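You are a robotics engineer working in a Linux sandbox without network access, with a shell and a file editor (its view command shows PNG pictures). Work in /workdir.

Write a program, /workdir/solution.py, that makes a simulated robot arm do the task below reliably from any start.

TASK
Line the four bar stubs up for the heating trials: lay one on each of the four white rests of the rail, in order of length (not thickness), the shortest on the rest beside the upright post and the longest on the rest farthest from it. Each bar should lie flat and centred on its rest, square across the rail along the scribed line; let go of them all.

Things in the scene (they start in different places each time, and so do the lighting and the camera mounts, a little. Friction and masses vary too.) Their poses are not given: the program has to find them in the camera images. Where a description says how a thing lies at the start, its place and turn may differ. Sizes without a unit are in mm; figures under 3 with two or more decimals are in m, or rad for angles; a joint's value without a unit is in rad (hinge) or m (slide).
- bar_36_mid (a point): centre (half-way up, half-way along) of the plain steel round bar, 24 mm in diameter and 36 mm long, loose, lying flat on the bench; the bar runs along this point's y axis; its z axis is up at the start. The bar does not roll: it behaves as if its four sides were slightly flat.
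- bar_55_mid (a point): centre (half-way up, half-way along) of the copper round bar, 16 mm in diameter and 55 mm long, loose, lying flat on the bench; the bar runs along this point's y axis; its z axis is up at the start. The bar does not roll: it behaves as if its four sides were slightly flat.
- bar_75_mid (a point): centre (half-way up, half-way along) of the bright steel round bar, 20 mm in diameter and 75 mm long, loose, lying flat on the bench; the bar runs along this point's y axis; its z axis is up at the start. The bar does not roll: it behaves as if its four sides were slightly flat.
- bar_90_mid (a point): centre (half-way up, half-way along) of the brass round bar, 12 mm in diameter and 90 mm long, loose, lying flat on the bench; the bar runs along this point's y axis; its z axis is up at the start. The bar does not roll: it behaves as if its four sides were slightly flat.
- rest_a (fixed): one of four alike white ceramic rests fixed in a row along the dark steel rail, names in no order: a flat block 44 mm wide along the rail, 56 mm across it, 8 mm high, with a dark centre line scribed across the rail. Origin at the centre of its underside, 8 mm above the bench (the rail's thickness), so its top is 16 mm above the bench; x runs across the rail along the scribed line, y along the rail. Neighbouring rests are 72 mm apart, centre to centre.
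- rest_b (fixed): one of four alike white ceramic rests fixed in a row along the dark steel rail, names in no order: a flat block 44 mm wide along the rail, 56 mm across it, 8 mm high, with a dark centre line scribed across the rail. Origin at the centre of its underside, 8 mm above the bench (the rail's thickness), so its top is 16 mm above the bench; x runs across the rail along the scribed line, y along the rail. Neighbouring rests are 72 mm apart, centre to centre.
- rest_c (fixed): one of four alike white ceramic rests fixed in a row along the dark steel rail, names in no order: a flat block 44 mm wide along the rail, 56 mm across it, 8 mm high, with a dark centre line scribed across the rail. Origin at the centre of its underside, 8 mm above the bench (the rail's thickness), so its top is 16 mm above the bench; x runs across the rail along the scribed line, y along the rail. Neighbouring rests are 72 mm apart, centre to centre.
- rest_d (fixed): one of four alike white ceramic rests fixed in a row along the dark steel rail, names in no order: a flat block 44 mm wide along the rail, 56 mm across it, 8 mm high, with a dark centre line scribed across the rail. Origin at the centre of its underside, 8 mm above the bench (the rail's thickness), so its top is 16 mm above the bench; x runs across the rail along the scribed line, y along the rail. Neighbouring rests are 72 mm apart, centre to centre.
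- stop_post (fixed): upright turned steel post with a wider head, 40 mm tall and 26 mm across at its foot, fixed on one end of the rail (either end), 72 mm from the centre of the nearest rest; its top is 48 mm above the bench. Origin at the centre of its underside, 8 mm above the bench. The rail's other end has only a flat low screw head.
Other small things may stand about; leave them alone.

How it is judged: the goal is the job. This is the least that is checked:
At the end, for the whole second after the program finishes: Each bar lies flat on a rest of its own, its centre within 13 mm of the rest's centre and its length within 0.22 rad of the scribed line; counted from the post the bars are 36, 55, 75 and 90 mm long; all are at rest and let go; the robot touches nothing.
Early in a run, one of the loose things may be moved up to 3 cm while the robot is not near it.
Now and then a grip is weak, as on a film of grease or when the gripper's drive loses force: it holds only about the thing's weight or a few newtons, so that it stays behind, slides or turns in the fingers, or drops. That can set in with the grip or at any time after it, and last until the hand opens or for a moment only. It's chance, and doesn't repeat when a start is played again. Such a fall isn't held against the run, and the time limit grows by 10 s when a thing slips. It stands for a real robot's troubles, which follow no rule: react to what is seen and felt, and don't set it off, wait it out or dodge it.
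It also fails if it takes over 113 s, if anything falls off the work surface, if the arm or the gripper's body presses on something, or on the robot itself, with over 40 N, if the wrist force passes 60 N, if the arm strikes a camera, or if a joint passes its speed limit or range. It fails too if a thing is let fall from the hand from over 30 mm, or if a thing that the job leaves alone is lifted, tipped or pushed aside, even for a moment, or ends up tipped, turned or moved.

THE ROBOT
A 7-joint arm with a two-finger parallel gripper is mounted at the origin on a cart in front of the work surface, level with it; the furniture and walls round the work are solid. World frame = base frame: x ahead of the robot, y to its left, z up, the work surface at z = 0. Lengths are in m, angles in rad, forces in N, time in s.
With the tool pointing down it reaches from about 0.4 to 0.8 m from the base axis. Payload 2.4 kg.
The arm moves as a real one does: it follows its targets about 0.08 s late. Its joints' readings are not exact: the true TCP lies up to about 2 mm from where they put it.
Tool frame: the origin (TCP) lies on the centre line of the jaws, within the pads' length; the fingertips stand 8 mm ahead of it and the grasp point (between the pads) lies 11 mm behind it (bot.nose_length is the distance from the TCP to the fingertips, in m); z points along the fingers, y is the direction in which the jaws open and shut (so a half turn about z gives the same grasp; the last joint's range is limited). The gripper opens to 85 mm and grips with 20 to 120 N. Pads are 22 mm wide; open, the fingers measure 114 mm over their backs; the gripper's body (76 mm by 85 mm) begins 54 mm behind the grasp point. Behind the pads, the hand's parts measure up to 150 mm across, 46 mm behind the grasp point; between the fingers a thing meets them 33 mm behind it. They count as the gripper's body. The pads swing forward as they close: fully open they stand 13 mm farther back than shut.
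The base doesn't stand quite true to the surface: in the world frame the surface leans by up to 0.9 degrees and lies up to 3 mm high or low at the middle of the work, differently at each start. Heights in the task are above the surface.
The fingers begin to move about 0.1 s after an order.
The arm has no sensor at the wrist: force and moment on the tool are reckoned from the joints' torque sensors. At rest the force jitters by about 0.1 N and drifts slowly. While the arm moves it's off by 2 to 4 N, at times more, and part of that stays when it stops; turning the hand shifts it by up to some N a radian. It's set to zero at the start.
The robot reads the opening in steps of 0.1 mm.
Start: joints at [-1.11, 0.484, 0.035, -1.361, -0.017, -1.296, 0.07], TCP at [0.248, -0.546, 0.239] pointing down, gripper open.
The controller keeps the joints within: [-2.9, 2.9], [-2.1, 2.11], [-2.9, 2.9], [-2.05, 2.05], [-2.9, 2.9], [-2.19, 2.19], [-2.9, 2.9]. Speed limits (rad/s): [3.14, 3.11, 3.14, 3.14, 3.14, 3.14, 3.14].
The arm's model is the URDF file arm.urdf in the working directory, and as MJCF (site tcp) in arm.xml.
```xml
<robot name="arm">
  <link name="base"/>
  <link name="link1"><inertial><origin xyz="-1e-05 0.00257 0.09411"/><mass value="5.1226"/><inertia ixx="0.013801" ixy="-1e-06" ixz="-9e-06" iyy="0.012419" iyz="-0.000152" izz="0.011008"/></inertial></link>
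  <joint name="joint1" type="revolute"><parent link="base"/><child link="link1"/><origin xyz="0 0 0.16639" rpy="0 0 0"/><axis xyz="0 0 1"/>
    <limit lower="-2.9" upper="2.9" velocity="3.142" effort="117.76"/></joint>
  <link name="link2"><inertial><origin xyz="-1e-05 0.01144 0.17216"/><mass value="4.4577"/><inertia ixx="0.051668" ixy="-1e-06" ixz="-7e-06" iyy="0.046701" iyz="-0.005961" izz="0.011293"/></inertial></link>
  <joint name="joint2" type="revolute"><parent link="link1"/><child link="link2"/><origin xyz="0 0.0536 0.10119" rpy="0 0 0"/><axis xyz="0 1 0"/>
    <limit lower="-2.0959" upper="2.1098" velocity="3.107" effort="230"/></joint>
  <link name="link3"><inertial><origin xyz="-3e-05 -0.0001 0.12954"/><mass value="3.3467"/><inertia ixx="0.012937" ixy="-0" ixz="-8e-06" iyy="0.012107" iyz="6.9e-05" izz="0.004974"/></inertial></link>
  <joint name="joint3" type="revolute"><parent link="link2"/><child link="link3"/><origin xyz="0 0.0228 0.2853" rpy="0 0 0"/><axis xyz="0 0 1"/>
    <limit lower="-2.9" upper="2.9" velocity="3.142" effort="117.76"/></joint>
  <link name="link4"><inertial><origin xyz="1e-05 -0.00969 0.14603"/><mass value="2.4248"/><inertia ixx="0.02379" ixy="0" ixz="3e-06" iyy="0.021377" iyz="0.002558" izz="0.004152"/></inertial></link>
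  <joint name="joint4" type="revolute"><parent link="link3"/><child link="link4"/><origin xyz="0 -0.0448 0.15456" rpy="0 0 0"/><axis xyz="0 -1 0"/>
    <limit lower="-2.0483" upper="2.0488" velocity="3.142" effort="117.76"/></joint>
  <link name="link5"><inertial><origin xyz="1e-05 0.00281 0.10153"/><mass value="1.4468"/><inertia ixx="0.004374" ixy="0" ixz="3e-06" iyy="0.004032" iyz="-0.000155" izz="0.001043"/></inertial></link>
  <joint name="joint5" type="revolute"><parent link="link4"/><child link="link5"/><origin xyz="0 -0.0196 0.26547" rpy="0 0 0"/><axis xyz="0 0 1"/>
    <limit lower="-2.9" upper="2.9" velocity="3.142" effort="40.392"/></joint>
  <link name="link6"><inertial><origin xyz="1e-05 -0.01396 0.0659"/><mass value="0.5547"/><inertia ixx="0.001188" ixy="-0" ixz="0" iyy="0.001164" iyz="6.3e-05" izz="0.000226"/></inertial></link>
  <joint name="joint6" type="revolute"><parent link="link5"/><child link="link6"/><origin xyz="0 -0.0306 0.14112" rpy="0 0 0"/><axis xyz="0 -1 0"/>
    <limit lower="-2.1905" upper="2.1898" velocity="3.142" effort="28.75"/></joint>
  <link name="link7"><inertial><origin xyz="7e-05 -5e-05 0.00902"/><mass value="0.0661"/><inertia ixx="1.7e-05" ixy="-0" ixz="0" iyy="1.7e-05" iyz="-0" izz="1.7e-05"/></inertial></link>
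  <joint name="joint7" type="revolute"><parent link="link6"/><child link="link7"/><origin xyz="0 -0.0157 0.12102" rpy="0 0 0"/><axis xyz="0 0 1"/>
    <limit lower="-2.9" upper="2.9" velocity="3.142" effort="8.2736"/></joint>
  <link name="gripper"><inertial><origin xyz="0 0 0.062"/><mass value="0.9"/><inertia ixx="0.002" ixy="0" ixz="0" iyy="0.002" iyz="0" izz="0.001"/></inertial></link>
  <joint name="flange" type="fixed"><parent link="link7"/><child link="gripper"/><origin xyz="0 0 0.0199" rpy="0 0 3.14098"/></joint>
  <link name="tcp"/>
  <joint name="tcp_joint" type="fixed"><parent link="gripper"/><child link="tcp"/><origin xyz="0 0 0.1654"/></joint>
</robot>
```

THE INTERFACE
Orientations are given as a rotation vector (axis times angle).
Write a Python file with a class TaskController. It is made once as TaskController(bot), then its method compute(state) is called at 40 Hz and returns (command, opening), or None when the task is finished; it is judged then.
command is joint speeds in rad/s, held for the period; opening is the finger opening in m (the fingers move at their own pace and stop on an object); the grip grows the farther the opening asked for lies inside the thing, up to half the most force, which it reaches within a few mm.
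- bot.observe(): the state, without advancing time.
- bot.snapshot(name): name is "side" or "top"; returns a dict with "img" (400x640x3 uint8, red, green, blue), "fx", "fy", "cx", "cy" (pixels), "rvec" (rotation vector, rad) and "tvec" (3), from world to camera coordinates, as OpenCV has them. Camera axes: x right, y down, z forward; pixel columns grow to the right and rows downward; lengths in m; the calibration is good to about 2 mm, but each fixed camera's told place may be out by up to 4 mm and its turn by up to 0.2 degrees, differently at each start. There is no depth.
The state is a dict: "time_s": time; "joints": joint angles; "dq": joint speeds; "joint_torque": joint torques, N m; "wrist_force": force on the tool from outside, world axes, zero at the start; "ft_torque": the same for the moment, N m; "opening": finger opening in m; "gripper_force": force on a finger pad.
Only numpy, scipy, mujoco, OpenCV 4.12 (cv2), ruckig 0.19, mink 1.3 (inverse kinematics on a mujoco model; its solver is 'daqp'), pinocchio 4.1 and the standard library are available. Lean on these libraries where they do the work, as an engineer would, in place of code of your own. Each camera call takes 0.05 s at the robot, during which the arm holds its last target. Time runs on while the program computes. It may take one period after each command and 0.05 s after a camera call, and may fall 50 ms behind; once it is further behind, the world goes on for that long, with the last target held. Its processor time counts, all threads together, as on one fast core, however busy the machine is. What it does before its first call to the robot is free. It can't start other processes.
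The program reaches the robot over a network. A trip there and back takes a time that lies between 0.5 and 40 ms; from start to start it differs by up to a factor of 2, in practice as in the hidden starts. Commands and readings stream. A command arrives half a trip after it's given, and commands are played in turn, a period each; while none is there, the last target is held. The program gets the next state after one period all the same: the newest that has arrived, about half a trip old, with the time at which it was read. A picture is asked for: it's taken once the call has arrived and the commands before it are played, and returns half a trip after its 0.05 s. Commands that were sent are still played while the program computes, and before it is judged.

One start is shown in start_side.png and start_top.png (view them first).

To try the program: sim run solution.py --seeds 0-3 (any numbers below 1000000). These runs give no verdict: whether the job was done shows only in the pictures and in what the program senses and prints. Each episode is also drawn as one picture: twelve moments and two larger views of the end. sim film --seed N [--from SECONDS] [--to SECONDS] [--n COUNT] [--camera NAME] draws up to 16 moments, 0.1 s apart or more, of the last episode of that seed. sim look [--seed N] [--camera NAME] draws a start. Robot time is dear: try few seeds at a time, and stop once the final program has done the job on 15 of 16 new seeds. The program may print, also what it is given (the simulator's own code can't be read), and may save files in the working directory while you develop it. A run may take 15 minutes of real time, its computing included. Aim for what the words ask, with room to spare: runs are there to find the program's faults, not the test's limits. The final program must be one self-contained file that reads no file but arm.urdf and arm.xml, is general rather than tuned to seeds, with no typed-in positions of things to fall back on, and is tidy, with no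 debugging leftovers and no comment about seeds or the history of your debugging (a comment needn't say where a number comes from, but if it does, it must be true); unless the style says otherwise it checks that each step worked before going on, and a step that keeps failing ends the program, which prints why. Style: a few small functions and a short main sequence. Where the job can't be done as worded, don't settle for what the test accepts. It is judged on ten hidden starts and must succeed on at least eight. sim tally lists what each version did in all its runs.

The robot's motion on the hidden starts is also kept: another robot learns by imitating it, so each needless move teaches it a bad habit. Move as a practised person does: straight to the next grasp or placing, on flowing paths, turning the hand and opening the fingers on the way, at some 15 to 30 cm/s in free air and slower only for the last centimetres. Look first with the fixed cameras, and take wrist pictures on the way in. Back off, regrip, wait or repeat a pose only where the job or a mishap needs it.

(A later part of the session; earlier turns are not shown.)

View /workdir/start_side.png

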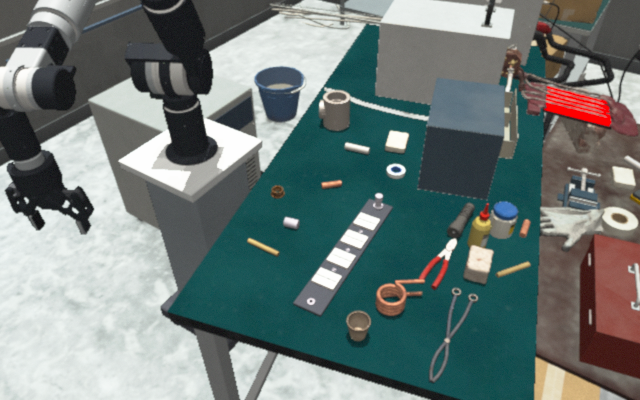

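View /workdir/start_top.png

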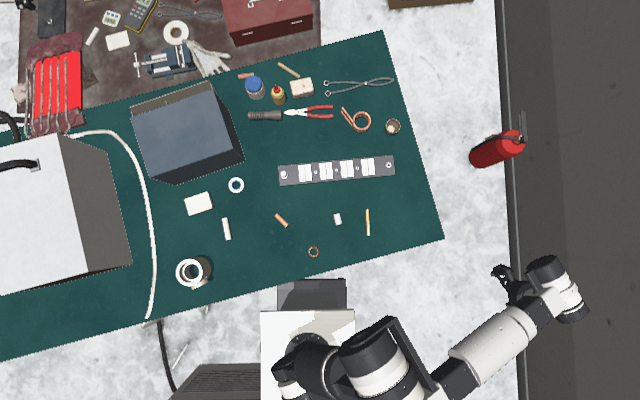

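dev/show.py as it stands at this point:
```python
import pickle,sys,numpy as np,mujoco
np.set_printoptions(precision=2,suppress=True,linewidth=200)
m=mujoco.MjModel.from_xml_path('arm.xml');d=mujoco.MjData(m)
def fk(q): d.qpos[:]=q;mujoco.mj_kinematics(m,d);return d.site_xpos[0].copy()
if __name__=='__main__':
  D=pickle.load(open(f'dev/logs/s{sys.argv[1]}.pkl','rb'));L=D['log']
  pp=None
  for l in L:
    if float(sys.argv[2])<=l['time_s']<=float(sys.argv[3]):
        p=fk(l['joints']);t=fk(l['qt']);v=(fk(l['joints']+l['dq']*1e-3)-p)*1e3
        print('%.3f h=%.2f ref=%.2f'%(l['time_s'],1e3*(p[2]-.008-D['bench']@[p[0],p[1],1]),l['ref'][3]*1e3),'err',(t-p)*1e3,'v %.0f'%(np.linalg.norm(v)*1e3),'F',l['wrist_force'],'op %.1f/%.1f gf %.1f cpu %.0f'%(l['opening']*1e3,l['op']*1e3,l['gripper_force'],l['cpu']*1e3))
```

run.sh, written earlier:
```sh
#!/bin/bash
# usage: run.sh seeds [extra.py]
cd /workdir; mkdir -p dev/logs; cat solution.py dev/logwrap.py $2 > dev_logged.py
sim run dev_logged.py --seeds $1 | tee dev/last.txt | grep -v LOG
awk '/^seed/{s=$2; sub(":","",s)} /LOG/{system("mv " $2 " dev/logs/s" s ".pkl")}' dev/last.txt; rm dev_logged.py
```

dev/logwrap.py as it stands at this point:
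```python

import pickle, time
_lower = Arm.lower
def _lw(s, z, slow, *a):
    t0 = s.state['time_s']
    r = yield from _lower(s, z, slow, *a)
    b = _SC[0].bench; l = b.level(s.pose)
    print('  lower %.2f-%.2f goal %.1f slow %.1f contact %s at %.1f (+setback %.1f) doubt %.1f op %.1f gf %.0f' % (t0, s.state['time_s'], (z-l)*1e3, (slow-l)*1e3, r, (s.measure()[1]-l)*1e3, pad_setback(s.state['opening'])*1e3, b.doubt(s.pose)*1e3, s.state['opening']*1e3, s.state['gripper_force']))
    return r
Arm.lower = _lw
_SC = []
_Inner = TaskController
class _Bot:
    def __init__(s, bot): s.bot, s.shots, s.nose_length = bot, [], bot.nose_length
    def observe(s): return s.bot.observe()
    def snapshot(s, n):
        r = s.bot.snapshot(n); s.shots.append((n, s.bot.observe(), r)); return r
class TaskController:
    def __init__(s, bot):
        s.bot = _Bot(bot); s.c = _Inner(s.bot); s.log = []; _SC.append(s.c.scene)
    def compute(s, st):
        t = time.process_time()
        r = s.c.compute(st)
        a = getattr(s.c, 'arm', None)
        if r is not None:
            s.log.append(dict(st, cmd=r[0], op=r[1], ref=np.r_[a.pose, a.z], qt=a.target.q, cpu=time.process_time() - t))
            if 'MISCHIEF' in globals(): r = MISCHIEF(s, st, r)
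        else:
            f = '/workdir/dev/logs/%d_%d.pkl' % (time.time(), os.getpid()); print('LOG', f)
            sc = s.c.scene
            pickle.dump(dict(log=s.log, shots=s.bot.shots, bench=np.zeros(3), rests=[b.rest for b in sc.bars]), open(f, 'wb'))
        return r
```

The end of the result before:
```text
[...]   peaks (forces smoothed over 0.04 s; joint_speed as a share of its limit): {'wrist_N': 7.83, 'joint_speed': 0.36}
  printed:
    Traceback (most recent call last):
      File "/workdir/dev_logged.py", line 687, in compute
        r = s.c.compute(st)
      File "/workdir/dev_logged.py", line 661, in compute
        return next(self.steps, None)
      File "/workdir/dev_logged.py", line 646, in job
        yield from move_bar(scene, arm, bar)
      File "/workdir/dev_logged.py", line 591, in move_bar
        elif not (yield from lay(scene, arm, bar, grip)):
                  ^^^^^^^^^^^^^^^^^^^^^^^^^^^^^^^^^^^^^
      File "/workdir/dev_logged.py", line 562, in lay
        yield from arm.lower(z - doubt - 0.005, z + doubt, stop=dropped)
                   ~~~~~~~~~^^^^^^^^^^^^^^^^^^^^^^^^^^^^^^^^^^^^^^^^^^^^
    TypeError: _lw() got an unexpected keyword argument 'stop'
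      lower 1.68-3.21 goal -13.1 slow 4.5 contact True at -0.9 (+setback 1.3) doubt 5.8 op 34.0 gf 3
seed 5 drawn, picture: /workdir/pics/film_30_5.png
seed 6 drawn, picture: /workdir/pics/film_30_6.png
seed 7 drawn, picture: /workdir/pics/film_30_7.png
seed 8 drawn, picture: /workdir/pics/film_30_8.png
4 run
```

```bash
cd /workdir; sed -i 's/def _lw(s, z, slow, \*a)/def _lw(s, z, slow, **a)/; s/_lower(s, z, slow, \*a)/_lower(s, z, slow, **a)/' dev/logwrap.py; dev/run.sh 5-8
```

```text
seed 5: ran (24.55 s, 0.24 s of it while the program computed)
  peaks (forces smoothed over 0.04 s; joint_speed as a share of its limit): {'wrist_N': 11.69, 'joint_speed': 0.55}
  printed:
      lower 1.66-3.38 goal -13.9 slow 3.3 contact True at -3.7 (+setback 2.3) doubt 5.6 op 42.0 gf 3
      lower 4.85-6.00 goal 11.4 slow 18.4 contact True at 16.6 (+setback 0.1) doubt 2.8 op 17.6 gf 63
      lower 7.30-7.87 goal 6.0 slow -1.0 contact False at 7.0 (+setback 2.9) doubt 1.9 op 46.0 gf 0
      lower 9.17-10.09 goal 16.0 slow 23.0 contact True at 23.5 (+setback 0.3) doubt 2.5 op 22.5 gf 62
      lower 12.07-13.53 goal -11.0 slow 1.5 contact True at -3.1 (+setback 1.8) doubt 3.2 op 38.1 gf 4
      lower 15.21-16.28 goal 11.3 slow 18.3 contact True at 17.2 (+setback 0.0) doubt 1.9 op 13.4 gf 63
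      lower 18.31-18.98 goal 3.0 slow 0.6 contact False at 4.7 (+setback 1.3) doubt 1.9 op 34.0 gf 0
      lower 20.52-21.90 goal 13.0 slow 20.0 contact True at 16.0 (+setback 0.0) doubt 1.8 op 10.4 gf 24
    Done: the bars lie on their rests, off centre by 1, 1, 1, 3 mm.
seed 6: ran (24.8 s, 0.23 s of it while the program computed)
  peaks (forces smoothed over 0.04 s; joint_speed as a share of its limit): {'wrist_N': 10.74, 'joint_speed': 0.5}
  printed:
      lower 1.54-3.11 goal -12.5 slow 5.0 contact True at -0.2 (+setback 0.8) doubt 5.8 op 28.6 gf 5
      lower 4.48-5.68 goal 11.5 slow 18.5 contact True at 16.8 (+setback 0.0) doubt 2.9 op 8.9 gf 62
      lower 7.28-7.89 goal 5.0 slow 0.1 contact False at 6.5 (+setback 2.3) doubt 2.4 op 42.0 gf 0
      lower 9.27-10.32 goal 15.0 slow 22.0 contact True at 21.7 (+setback 0.1) doubt 2.9 op 17.3 gf 61
      lower 12.82-13.28 goal 6.0 slow -0.1 contact False at 7.2 (+setback 2.9) doubt 2.8 op 46.0 gf 0
      lower 14.55-15.65 goal 16.0 slow 23.0 contact True at 21.9 (+setback 0.3) doubt 3.2 op 22.5 gf 62
      lower 17.57-18.78 goal -11.4 slow 1.9 contact True at 0.1 (+setback 1.8) doubt 3.6 op 38.1 gf 4
      lower 20.93-22.16 goal 11.8 slow 18.8 contact True at 16.8 (+setback 0.0) doubt 2.7 op 14.4 gf 25
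    Done: the bars lie on their rests, off centre by 1, 6, 0, 2 mm.
seed 7: ran (23.52 s, 0.25 s of it while the program computed)
  peaks (forces smoothed over 0.04 s; joint_speed as a share of its limit): {'wrist_N': 12.53, 'joint_speed': 0.53}
  printed:
      lower 1.93-3.59 goal -13.7 slow 3.1 contact True at -3.2 (+setback 2.3) doubt 5.4 op 42.0 gf 6
      lower 5.39-6.42 goal 11.4 slow 18.4 contact True at 18.3 (+setback 0.1) doubt 3.3 op 17.6 gf 61
      lower 7.47-8.06 goal 6.0 slow -0.5 contact False at 7.1 (+setback 2.9) doubt 2.5 op 46.0 gf 0
      lower 9.16-10.13 goal 16.0 slow 23.0 contact True at 23.0 (+setback 0.3) doubt 2.8 op 22.5 gf 62
      lower 11.08-11.77 goal 3.0 slow 1.0 contact False at 4.9 (+setback 1.3) doubt 2.2 op 34.0 gf 0
      lower 13.02-13.94 goal 13.0 slow 20.0 contact True at 21.0 (+setback 0.0) doubt 3.7 op 8.8 gf 61
      lower 16.07-17.35 goal -11.4 slow 1.9 contact True at -0.9 (+setback 1.7) doubt 3.7 op 37.9 gf 2
      lower 19.77-20.88 goal 11.6 slow 18.6 contact True at 17.7 (+setback 0.0) doubt 2.8 op 13.4 gf 63
    Done: the bars lie on their rests, off centre by 2, 1, 1, 1 mm.
seed 8: ran (23.43 s, 0.23 s of it while the program computed)
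  peaks (forces smoothed over 0.04 s; joint_speed as a share of its limit): {'wrist_N': 11.01, 'joint_speed': 0.6}
  printed:
      lower 1.68-3.21 goal -13.1 slow 4.5 contact True at -0.9 (+setback 1.3) doubt 5.8 op 34.0 gf 3
      lower 4.58-5.78 goal 11.5 slow 18.5 contact True at 16.2 (+setback 0.0) doubt 2.7 op 9.0 gf 62
      lower 7.11-7.69 goal 5.0 slow 0.3 contact False at 6.4 (+setback 2.3) doubt 2.5 op 42.0 gf 0
      lower 8.79-9.84 goal 15.0 slow 22.0 contact True at 21.1 (+setback 0.1) doubt 2.9 op 17.3 gf 62
      lower 11.27-11.90 goal 4.0 slow 1.2 contact False at 5.7 (+setback 1.7) doubt 2.9 op 37.9 gf 0
      lower 13.12-14.15 goal 14.0 slow 21.0 contact True at 20.3 (+setback 0.0) doubt 3.1 op 13.2 gf 62
      lower 17.49-17.97 goal 6.0 slow 1.0 contact False at 7.4 (+setback 2.9) doubt 3.9 op 46.0 gf 0
      lower 19.72-20.82 goal 16.0 slow 23.0 contact True at 21.4 (+setback 0.4) doubt 3.4 op 23.5 gf 56
    Done: the bars lie on their rests, off centre by 2, 2, 2, 2 mm.
seed 5 drawn, picture: /workdir/pics/film_34_5.png
seed 6 drawn, picture: /workdir/pics/film_34_6.png
seed 7 drawn, picture: /workdir/pics/film_34_7.png
seed 8 drawn, picture: /workdir/pics/film_34_8.png
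4 run
```

```bash
cd /workdir; python dev/show.py 8 16.9 18.5 | awk 'NR%2==0' | cut -c1-120; cat > dev/mischief.py <<'E'
_M = dict(until=0, done=set(), rng=None)
def MISCHIEF(s, st, r):
    sc, a = s.c.scene, s.c.arm
    if _M['rng'] is None:
        _M['rng'] = np.random.default_rng(int(abs(sc.rail[0]) * 1e3)); _M['d'] = _M['rng'].permutation([0.012, 0.045, 0.075, 0.13])
    for i, b in enumerate(sc.bars):
        if b.tries == 1 and i not in _M['done'] and abs(a.opening - b.diameter + SQUEEZE) < 1e-6 and st['gripper_force'] > 5:
            p, z = a.measure()
            if distance(p, b.rest) < _M['d'][i] and z > 0.04:
                _M['done'].add(i); _M['until'] = st['time_s'] + 0.12; _M['op'] = b.diameter + 0.002
                print('DROP', b.name, round(st['time_s'], 2), _M['d'][i])
    return (r[0], _M['op']) if st['time_s'] < _M['until'] else r
_loc = Scene.locate
def _l(s, bar, radius):
    r = _loc(s, bar, radius)
    print('  locate', bar.name, r, bar.status, ((bar.pose - bar.rest)[:2] @ rot(bar.rest[2]) * 1e3).round(), round(wrap(bar.pose[2] - bar.rest[2]), 2), bar.base, plan_grip(s, bar))
    return r
Scene.locate = _l
E
dev/run.sh 9-11 dev/mischief.py
```

```text
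16.942 h=54.11 ref=54.60 err [-1.01  6.11  0.5 ] v 49 F [11.08  3.53 -1.01] op 46.0/46.0 gf 0.0 cpu 0
16.992 h=54.09 ref=54.60 err [-1.09  6.07  0.51] v 50 F [ 9.79  2.64 -0.46] op 46.0/46.0 gf 0.0 cpu 0
17.042 h=54.09 ref=54.60 err [-1.17  6.04  0.51] v 49 F [10.06  3.51 -0.27] op 46.0/46.0 gf 0.0 cpu 0
17.092 h=54.09 ref=54.60 err [-1.25  5.99  0.51] v 50 F [10.73  3.9   0.22] op 46.0/46.0 gf 0.0 cpu 0
17.142 h=54.10 ref=54.60 err [-1.32  5.95  0.5 ] v 48 F [10.13  4.06 -0.03] op 46.0/46.0 gf 0.0 cpu 1
17.192 h=54.10 ref=54.60 err [-1.29  5.98  0.5 ] v 47 F [ 8.12  2.34 -0.44] op 46.0/46.0 gf 0.0 cpu 0
17.242 h=54.10 ref=54.60 err [-1.29  5.98  0.51] v 49 F [ 8.52  1.28 -0.2 ] op 46.0/46.0 gf 0.0 cpu 0
17.292 h=54.09 ref=54.60 err [-1.29  5.99  0.51] v 49 F [ 8.61  0.73 -1.3 ] op 46.0/46.0 gf 0.0 cpu 0
17.342 h=54.09 ref=54.60 err [-1.29  5.99  0.51] v 50 F [ 8.66  0.26 -0.54] op 46.0/46.0 gf 0.0 cpu 0
17.392 h=54.09 ref=54.60 err [-1.3   5.99  0.51] v 49 F [ 7.84  0.09 -1.76] op 46.0/46.0 gf 0.0 cpu 0
17.442 h=54.09 ref=54.60 err [-1.3   6.    0.51] v 51 F [ 6.26  0.23 -0.75] op 46.0/46.0 gf 0.0 cpu 1
17.492 h=54.09 ref=53.73 err [-1.3   5.84 -0.36] v 48 F [5.76 0.23 0.14] op 46.0/46.0 gf 0.0 cpu 0
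17.542 h=54.07 ref=49.35 err [-1.3   4.84 -4.72] v 49 F [ 5.89  0.64 -0.05] op 46.0/46.0 gf 0.0 cpu 0
17.592 h=53.62 ref=41.48 err [ -0.82   2.85 -12.14] v 57 F [4.84 0.23 0.44] op 46.0/46.0 gf 0.0 cpu 1
17.642 h=51.16 ref=31.48 err [ -1.38   0.3  -19.67] v 98 F [4.64 0.22 0.99] op 46.0/46.0 gf 0.0 cpu 0
17.692 h=45.02 ref=22.26 err [ -2.34  -1.46 -22.75] v 163 F [5.11 1.19 0.67] op 46.0/46.0 gf 0.0 cpu 1
17.742 h=35.62 ref=15.78 err [ -2.2   -1.73 -19.83] v 206 F [ 5.51  1.36 -0.91] op 46.0/46.0 gf 0.0 cpu 1
17.792 h=25.56 ref=11.24 err [ -1.21  -1.01 -14.32] v 191 F [ 5.21 -0.83 -1.08] op 46.0/46.0 gf 0.0 cpu 0
17.842 h=17.33 ref=8.05 err [-0.2  -0.13 -9.28] v 139 F [ 6.31 -1.01 -1.2 ] op 46.0/46.0 gf 0.0 cpu 1
17.892 h=11.67 ref=5.81 err [ 0.21  0.18 -5.86] v 89 F [ 6.42 -0.41 -0.7 ] op 46.0/46.0 gf 0.2 cpu 1
17.942 h=8.13 ref=5.57 err [ 0.21  0.1  -2.56] v 55 F [ 6.85 -0.48 -0.85] op 46.0/46.0 gf 0.0 cpu 0
17.992 h=6.11 ref=5.57 err [ 0.14 -0.05 -0.55] v 25 F [ 6.7  -0.51 -0.77] op 46.0/14.0 gf 0.0 cpu 1
18.042 h=5.55 ref=5.57 err [ 0.1  -0.15  0.02] v 5 F [ 6.61  0.17 -0.48] op 46.0/14.0 gf 0.0 cpu 1
18.092 h=5.56 ref=5.57 err [-0.   -0.26  0.01] v 7 F [6.41 0.38 0.01] op 44.5/14.0 gf 0.6 cpu 0
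18.142 h=5.59 ref=5.57 err [-0.11 -0.37 -0.03] v 2 F [ 6.72  0.24 -0.14] op 37.7/14.0 gf 0.1 cpu 1
18.192 h=5.64 ref=5.57 err [-0.11 -0.4  -0.08] v 2 F [ 7.07  0.5  -0.3 ] op 30.2/14.0 gf 0.1 cpu 0
18.242 h=5.88 ref=8.19 err [-0.23 -0.48  2.31] v 15 F [ 4.89 -1.59 18.35] op 23.6/14.0 gf 56.9 cpu 0
18.292 h=6.15 ref=14.32 err [-0.21 -0.59  8.17] v 14 F [ 6.88  0.11 -2.3 ] op 23.5/14.0 gf 55.2 cpu 0
18.342 h=7.74 ref=23.69 err [ 0.37 -0.3  15.95] v 64 F [ 7.26  0.19 -3.65] op 23.5/14.0 gf 55.2 cpu 0
18.392 h=12.32 ref=33.69 err [ 1.61  0.99 21.37] v 133 F [ 6.88 -0.28 -4.39] op 23.5/14.0 gf 55.2 cpu 0
18.442 h=20.35 ref=43.69 err [ 2.77  1.54 23.35] v 189 F [ 6.23 -0.28 -3.2 ] op 23.5/14.0 gf 55.2 cpu 0
18.492 h=30.57 ref=53.69 err [ 4.02 -0.07 23.13] v 216 F [ 5.57  0.09 -0.69] op 23.5/14.0 gf 55.2 cpu 0
seed 9: ran (48.39 s, 0.65 s of it while the program computed)
  peaks (forces smoothed over 0.04 s; joint_speed as a share of its limit): {'wrist_N': 22.6, 'joint_speed': 0.63}
  printed:
      lower 1.93-3.52 goal -12.8 slow 4.2 contact True at -1.4 (+setback 1.3) doubt 5.5 op 34.0 gf 3
    DROP 90 mm bar 5.67 0.012
      lower 5.47-6.00 goal 11.5 slow 18.5 contact False at 26.4 (+setback 0.1) doubt 3.0 op 2.7 gf 0
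    The 90 mm bar slipped out of the hand.
      locate 90 mm bar True checked [ 5. -2.] -0.14 0.016 Grip(pose=array([0.63064067, 0.07704043, 0.01437184]), opening=np.float64(0.034), offset=np.float64(0.0), awkward=True, height=None)
      lower 11.75-12.25 goal 4.0 slow 0.3 contact False at 5.4 (+setback 1.7) doubt 2.0 op 37.9 gf 0
    DROP 55 mm bar 13.4 0.13
      lower 13.68-13.72 goal 13.9 slow 20.9 contact False at 86.3 (+setback 0.0) doubt 2.2 op 6.8 gf 0
    The 55 mm bar slipped out of the hand.
      locate 55 mm bar True found [-87.  23.] 0.51 0.0 Grip(pose=array([ 0.55749334, -0.055064  ,  0.6645841 ]), opening=np.float64(0.038), offset=np.float64(0.0), awkward=False, height=None)
      lower 17.54-18.99 goal -9.8 slow 0.3 contact True at -3.5 (+setback 1.7) doubt 2.0 op 37.9 gf 2
      lower 19.89-21.07 goal 10.9 slow 17.9 contact True at 16.2 (+setback 0.0) doubt 1.7 op 14.0 gf 62
      lower 22.22-22.77 goal 6.0 slow -1.3 contact False at 6.8 (+setback 2.9) doubt 1.6 op 46.0 gf 0
    DROP 36 mm bar 24.1 0.075
      lower 24.15-24.43 goal 16.0 slow 23.0 contact False at 61.2 (+setback 0.0) doubt 1.7 op 14.7 gf 0
    The 36 mm bar slipped out of the hand.
      locate 36 mm bar True found [ 67. -34.] 0.22 0.0 Grip(pose=array([ 0.72994986, -0.15838684,  0.375325  ]), opening=np.float64(0.03539803699325786), offset=np.float64(0.0), awkward=False, height=None)
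      lower 28.65-29.25 goal -9.9 slow 1.1 contact True at 9.1 (+setback 1.4) doubt 2.5 op 35.4 gf 12
      lower 30.02-30.88 goal 14.3 slow 21.3 contact True at 23.0 (+setback 0.3) doubt 1.0 op 22.1 gf 64
      lower 33.39-33.84 goal 5.0 slow 0.2 contact False at 7.0 (+setback 2.3) doubt 2.5 op 42.0 gf 0
    DROP 75 mm bar 35.39 0.045
      lower 35.32-35.72 goal 15.0 slow 22.0 contact False at 38.3 (+setback 0.0) doubt 1.3 op 10.8 gf 0
    The 75 mm bar slipped out of the hand.
      locate 75 mm bar True found [ 29. -32.] 0.26 0.008 Grip(pose=array([ 0.69405805, -0.00969788,  0.41219436]), opening=np.float64(0.03660048998507985), offset=np.float64(0.0265), awkward=True, height=None)
      lower 39.70-43.12 goal 3.4 slow 28.0 contact False at 5.2 (+setback 1.6) doubt 1.4 op 36.6 gf 0
      lower 43.80-45.75 goal 0.3 slow 25.3 contact True at 16.1 (+setback 0.1) doubt 1.3 op 17.1 gf 63
    Done: the bars lie on their rests, off centre by 0, 1, 0, 5 mm.
seed 10: ran (57.39 s, 1.18 s of it while the program computed)
  peaks (forces smoothed over 0.04 s; joint_speed as a share of its limit): {'wrist_N': 21.09, 'joint_speed': 0.59}
  printed:
      lower 1.52-3.01 goal -13.1 slow 4.5 contact True at 0.2 (+setback 1.3) doubt 5.8 op 34.0 gf 4
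    DROP 90 mm bar 4.16 0.13
      lower 4.41-4.48 goal 11.6 slow 18.6 contact False at 87.4 (+setback 0.1) doubt 2.5 op 2.7 gf 0
    The 90 mm bar slipped out of the hand.
      locate 90 mm bar True found [-86.  25.] 0.78 0.0 Grip(pose=array([ 0.56081021, -0.19302317,  0.58035992]), opening=np.float64(0.034), offset=np.float64(0.0), awkward=False, height=None)
      lower 8.37-8.93 goal 5.0 slow -0.6 contact False at 6.4 (+setback 2.3) doubt 1.7 op 42.0 gf 0
    DROP 75 mm bar 10.23 0.045
      lower 10.18-10.56 goal 15.0 slow 22.0 contact False at 41.5 (+setback 0.0) doubt 2.9 op 10.8 gf 0
    The 75 mm bar slipped out of the hand.
      locate 75 mm bar True found [-1. 37.] -0.0 0.008 Grip(pose=array([ 0.66058173, -0.12763678, -0.20172083]), opening=0.041999999999999996, offset=np.float64(0.0), awkward=np.True_, height=None)
      lower 14.27-15.69 goal -9.4 slow 0.8 contact True at -2.3 (+setback 1.3) doubt 2.1 op 34.0 gf 3
      lower 16.69-17.84 goal 11.2 slow 18.2 contact True at 17.2 (+setback 0.0) doubt 1.7 op 9.4 gf 63
      lower 19.44-20.00 goal 6.0 slow -0.9 contact False at 7.9 (+setback 2.9) doubt 2.0 op 46.0 gf 0
    DROP 36 mm bar 21.15 0.075
      lower 21.25-21.48 goal 16.0 slow 23.0 contact False at 71.8 (+setback 0.0) doubt 2.3 op 14.7 gf 0
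    The 36 mm bar slipped out of the hand.
      locate 36 mm bar True found [-20. -43.] -0.03 0.016 Grip(pose=array([ 0.6556203 , -0.06063665, -0.22704092]), opening=np.float64(0.046), offset=np.float64(0.0), awkward=True, height=None)
      lower 26.13-26.77 goal 4.0 slow 1.2 contact False at 5.7 (+setback 1.7) doubt 3.0 op 37.9 gf 0
    DROP 55 mm bar 28.74 0.012
      lower 28.52-29.02 goal 14.0 slow 21.0 contact True at 29.4 (+setback 0.0) doubt 2.0 op 13.5 gf 21
      lower 29.64-33.64 goal 10.1 slow 40.0 contact True at 12.1 (+setback 2.9) doubt 2.0 op 46.0 gf 3
    The grip on the 36 mm bar missed.
      locate 36 mm bar True found [-22. -37.] -0.07 0.008 Grip(pose=array([ 0.65455789, -0.0544925 , -0.27180192]), opening=0.046, offset=np.float64(0.0), awkward=np.True_, height=None)
      lower 37.60-40.20 goal 2.7 slow 28.0 contact True at 13.1 (+setback 2.3) doubt 1.9 op 42.0 gf 3
    The grip on the 75 mm bar missed.
      locate 75 mm bar True found [-3. 32.] -0.01 0.008 Grip(pose=array([ 0.65844487, -0.13228717, -0.20933339]), opening=0.041999999999999996, offset=np.float64(0.0), awkward=np.True_, height=None)
      lower 44.27-45.22 goal 2.7 slow 28.0 contact True at 28.5 (+setback 2.3) doubt 1.9 op 42.0 gf 2
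    The grip on the 75 mm bar missed.
      locate 75 mm bar True found [-3. 32.] -0.01 0.008 Grip(pose=array([ 0.65844487, -0.13228717, -0.20943951]), opening=0.041999999999999996, offset=np.float64(0.0), awkward=np.True_, height=None)
      lower 48.64-49.59 goal 2.7 slow 28.0 contact True at 28.5 (+setback 2.3) doubt 1.9 op 42.0 gf 3
    The grip on the 75 mm bar missed.
      locate 75 mm bar True found [-3. 32.] -0.01 0.008 Grip(pose=array([ 0.65844487, -0.13228717, -0.20943951]), opening=0.041999999999999996, offset=np.float64(0.0), awkward=np.True_, height=None)
      lower 53.02-53.97 goal 2.7 slow 28.0 contact True at 28.5 (+setback 2.3) doubt 1.9 op 42.0 gf 3
    The grip on the 75 mm bar missed.
      locate 75 mm bar True found [-3. 32.] -0.01 0.008 Grip(pose=array([ 0.65844624, -0.13230073, -0.20624782]), opening=0.041999999999999996, offset=np.float64(0.0), awkward=np.True_, height=None)
    Stopped: the 75 mm bar is not on its rest after 5 tries.
seed 11: ran (60.31 s, 0.72 s of it while the program computed)
  peaks (forces smoothed over 0.04 s; joint_speed as a share of its limit): {'wrist_N': 25.34, 'joint_speed': 0.61}
  printed:
      lower 1.66-3.29 goal -14.1 slow 3.5 contact True at -2.8 (+setback 2.3) doubt 5.8 op 42.0 gf 3
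    DROP 75 mm bar 4.52 0.13
      lower 4.74-4.84 goal 11.5 slow 18.5 contact False at 86.7 (+setback 0.0) doubt 2.6 op 10.8 gf 0
    The 75 mm bar slipped out of the hand.
      locate 75 mm bar True found [-131.  -25.] -0.08 0.0 Grip(pose=array([ 0.52052951, -0.15097258, -0.34500923]), opening=np.float64(0.041999999999999996), offset=np.float64(0.0), awkward=False, height=None)
      lower 8.57-9.93 goal -10.2 slow -0.4 contact True at -3.3 (+setback 2.3) doubt 1.9 op 42.0 gf 4
      lower 10.97-12.07 goal 11.1 slow 18.1 contact True at 16.7 (+setback 0.1) doubt 2.1 op 17.6 gf 63
      lower 13.20-13.76 goal 6.0 slow -1.3 contact False at 6.7 (+setback 2.9) doubt 1.7 op 46.0 gf 0
    DROP 36 mm bar 14.78 0.075
      lower 14.86-15.11 goal 16.0 slow 23.0 contact False at 66.5 (+setback 0.0) doubt 2.8 op 14.7 gf 0
    The 36 mm bar slipped out of the hand.
      locate 36 mm bar True found [ 7. 46.] -1.31 0.008 Grip(pose=array([ 0.70942195,  0.02092691, -1.56929047]), opening=0.046, offset=np.float64(0.0), awkward=np.True_, height=None)
      lower 21.20-21.68 goal 4.0 slow 0.3 contact False at 6.0 (+setback 1.7) doubt 2.1 op 37.9 gf 0
    DROP 55 mm bar 23.12 0.045
      lower 23.02-23.45 goal 14.0 slow 21.0 contact False at 34.0 (+setback 0.0) doubt 2.4 op 6.8 gf 0
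    The 55 mm bar slipped out of the hand.
      locate 55 mm bar True found [-6. -9.] -0.09 0.016 Grip(pose=array([ 0.66370848, -0.09761748, -0.3505454 ]), opening=np.float64(0.038), offset=np.float64(0.0), awkward=True, height=None)
      lower 28.27-29.71 goal -9.9 slow 1.4 contact True at -3.1 (+setback 1.3) doubt 2.7 op 34.0 gf 3
    DROP 90 mm bar 32.13 0.012
      lower 31.93-32.43 goal 11.1 slow 18.1 contact True at 27.1 (+setback 0.0) doubt 1.8 op 5.9 gf 32
      lower 33.43-36.28 goal 11.3 slow 32.0 contact True at 14.1 (+setback 1.7) doubt 2.3 op 37.9 gf 3
      lower 36.88-39.03 goal 2.4 slow 27.4 contact True at 16.2 (+setback 0.0) doubt 2.4 op 13.4 gf 64
      lower 40.23-44.08 goal 2.1 slow 32.0 contact True at 5.1 (+setback 2.9) doubt 3.0 op 46.0 gf 2
      lower 45.38-47.51 goal 2.5 slow 27.5 contact True at 16.3 (+setback 0.4) doubt 2.7 op 23.0 gf 61
    The 90 mm bar isn't seen seated on its rest.
      locate 90 mm bar True found [ -9. -11.] 0.01 0.016 Grip(pose=array([ 0.62297578, -0.23784074, -0.25645269]), opening=np.float64(0.034), offset=np.float64(0.0), awkward=True, height=None)
      lower 52.49-54.84 goal 11.7 slow 28.0 contact True at 14.7 (+setback 1.3) doubt 1.7 op 34.0 gf 3
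      lower 55.47-57.62 goal 2.5 slow 27.5 contact True at 16.3 (+setback 0.0) doubt 1.8 op 9.6 gf 63
    Done: the bars lie on their rests, off centre by 4, 1, 0, 1 mm.
seed 9 drawn, picture: /workdir/pics/film_37_9.png
seed 10 drawn, picture: /workdir/pics/film_37_10.png
seed 11 drawn, picture: /workdir/pics/film_37_11.png
3 run
```

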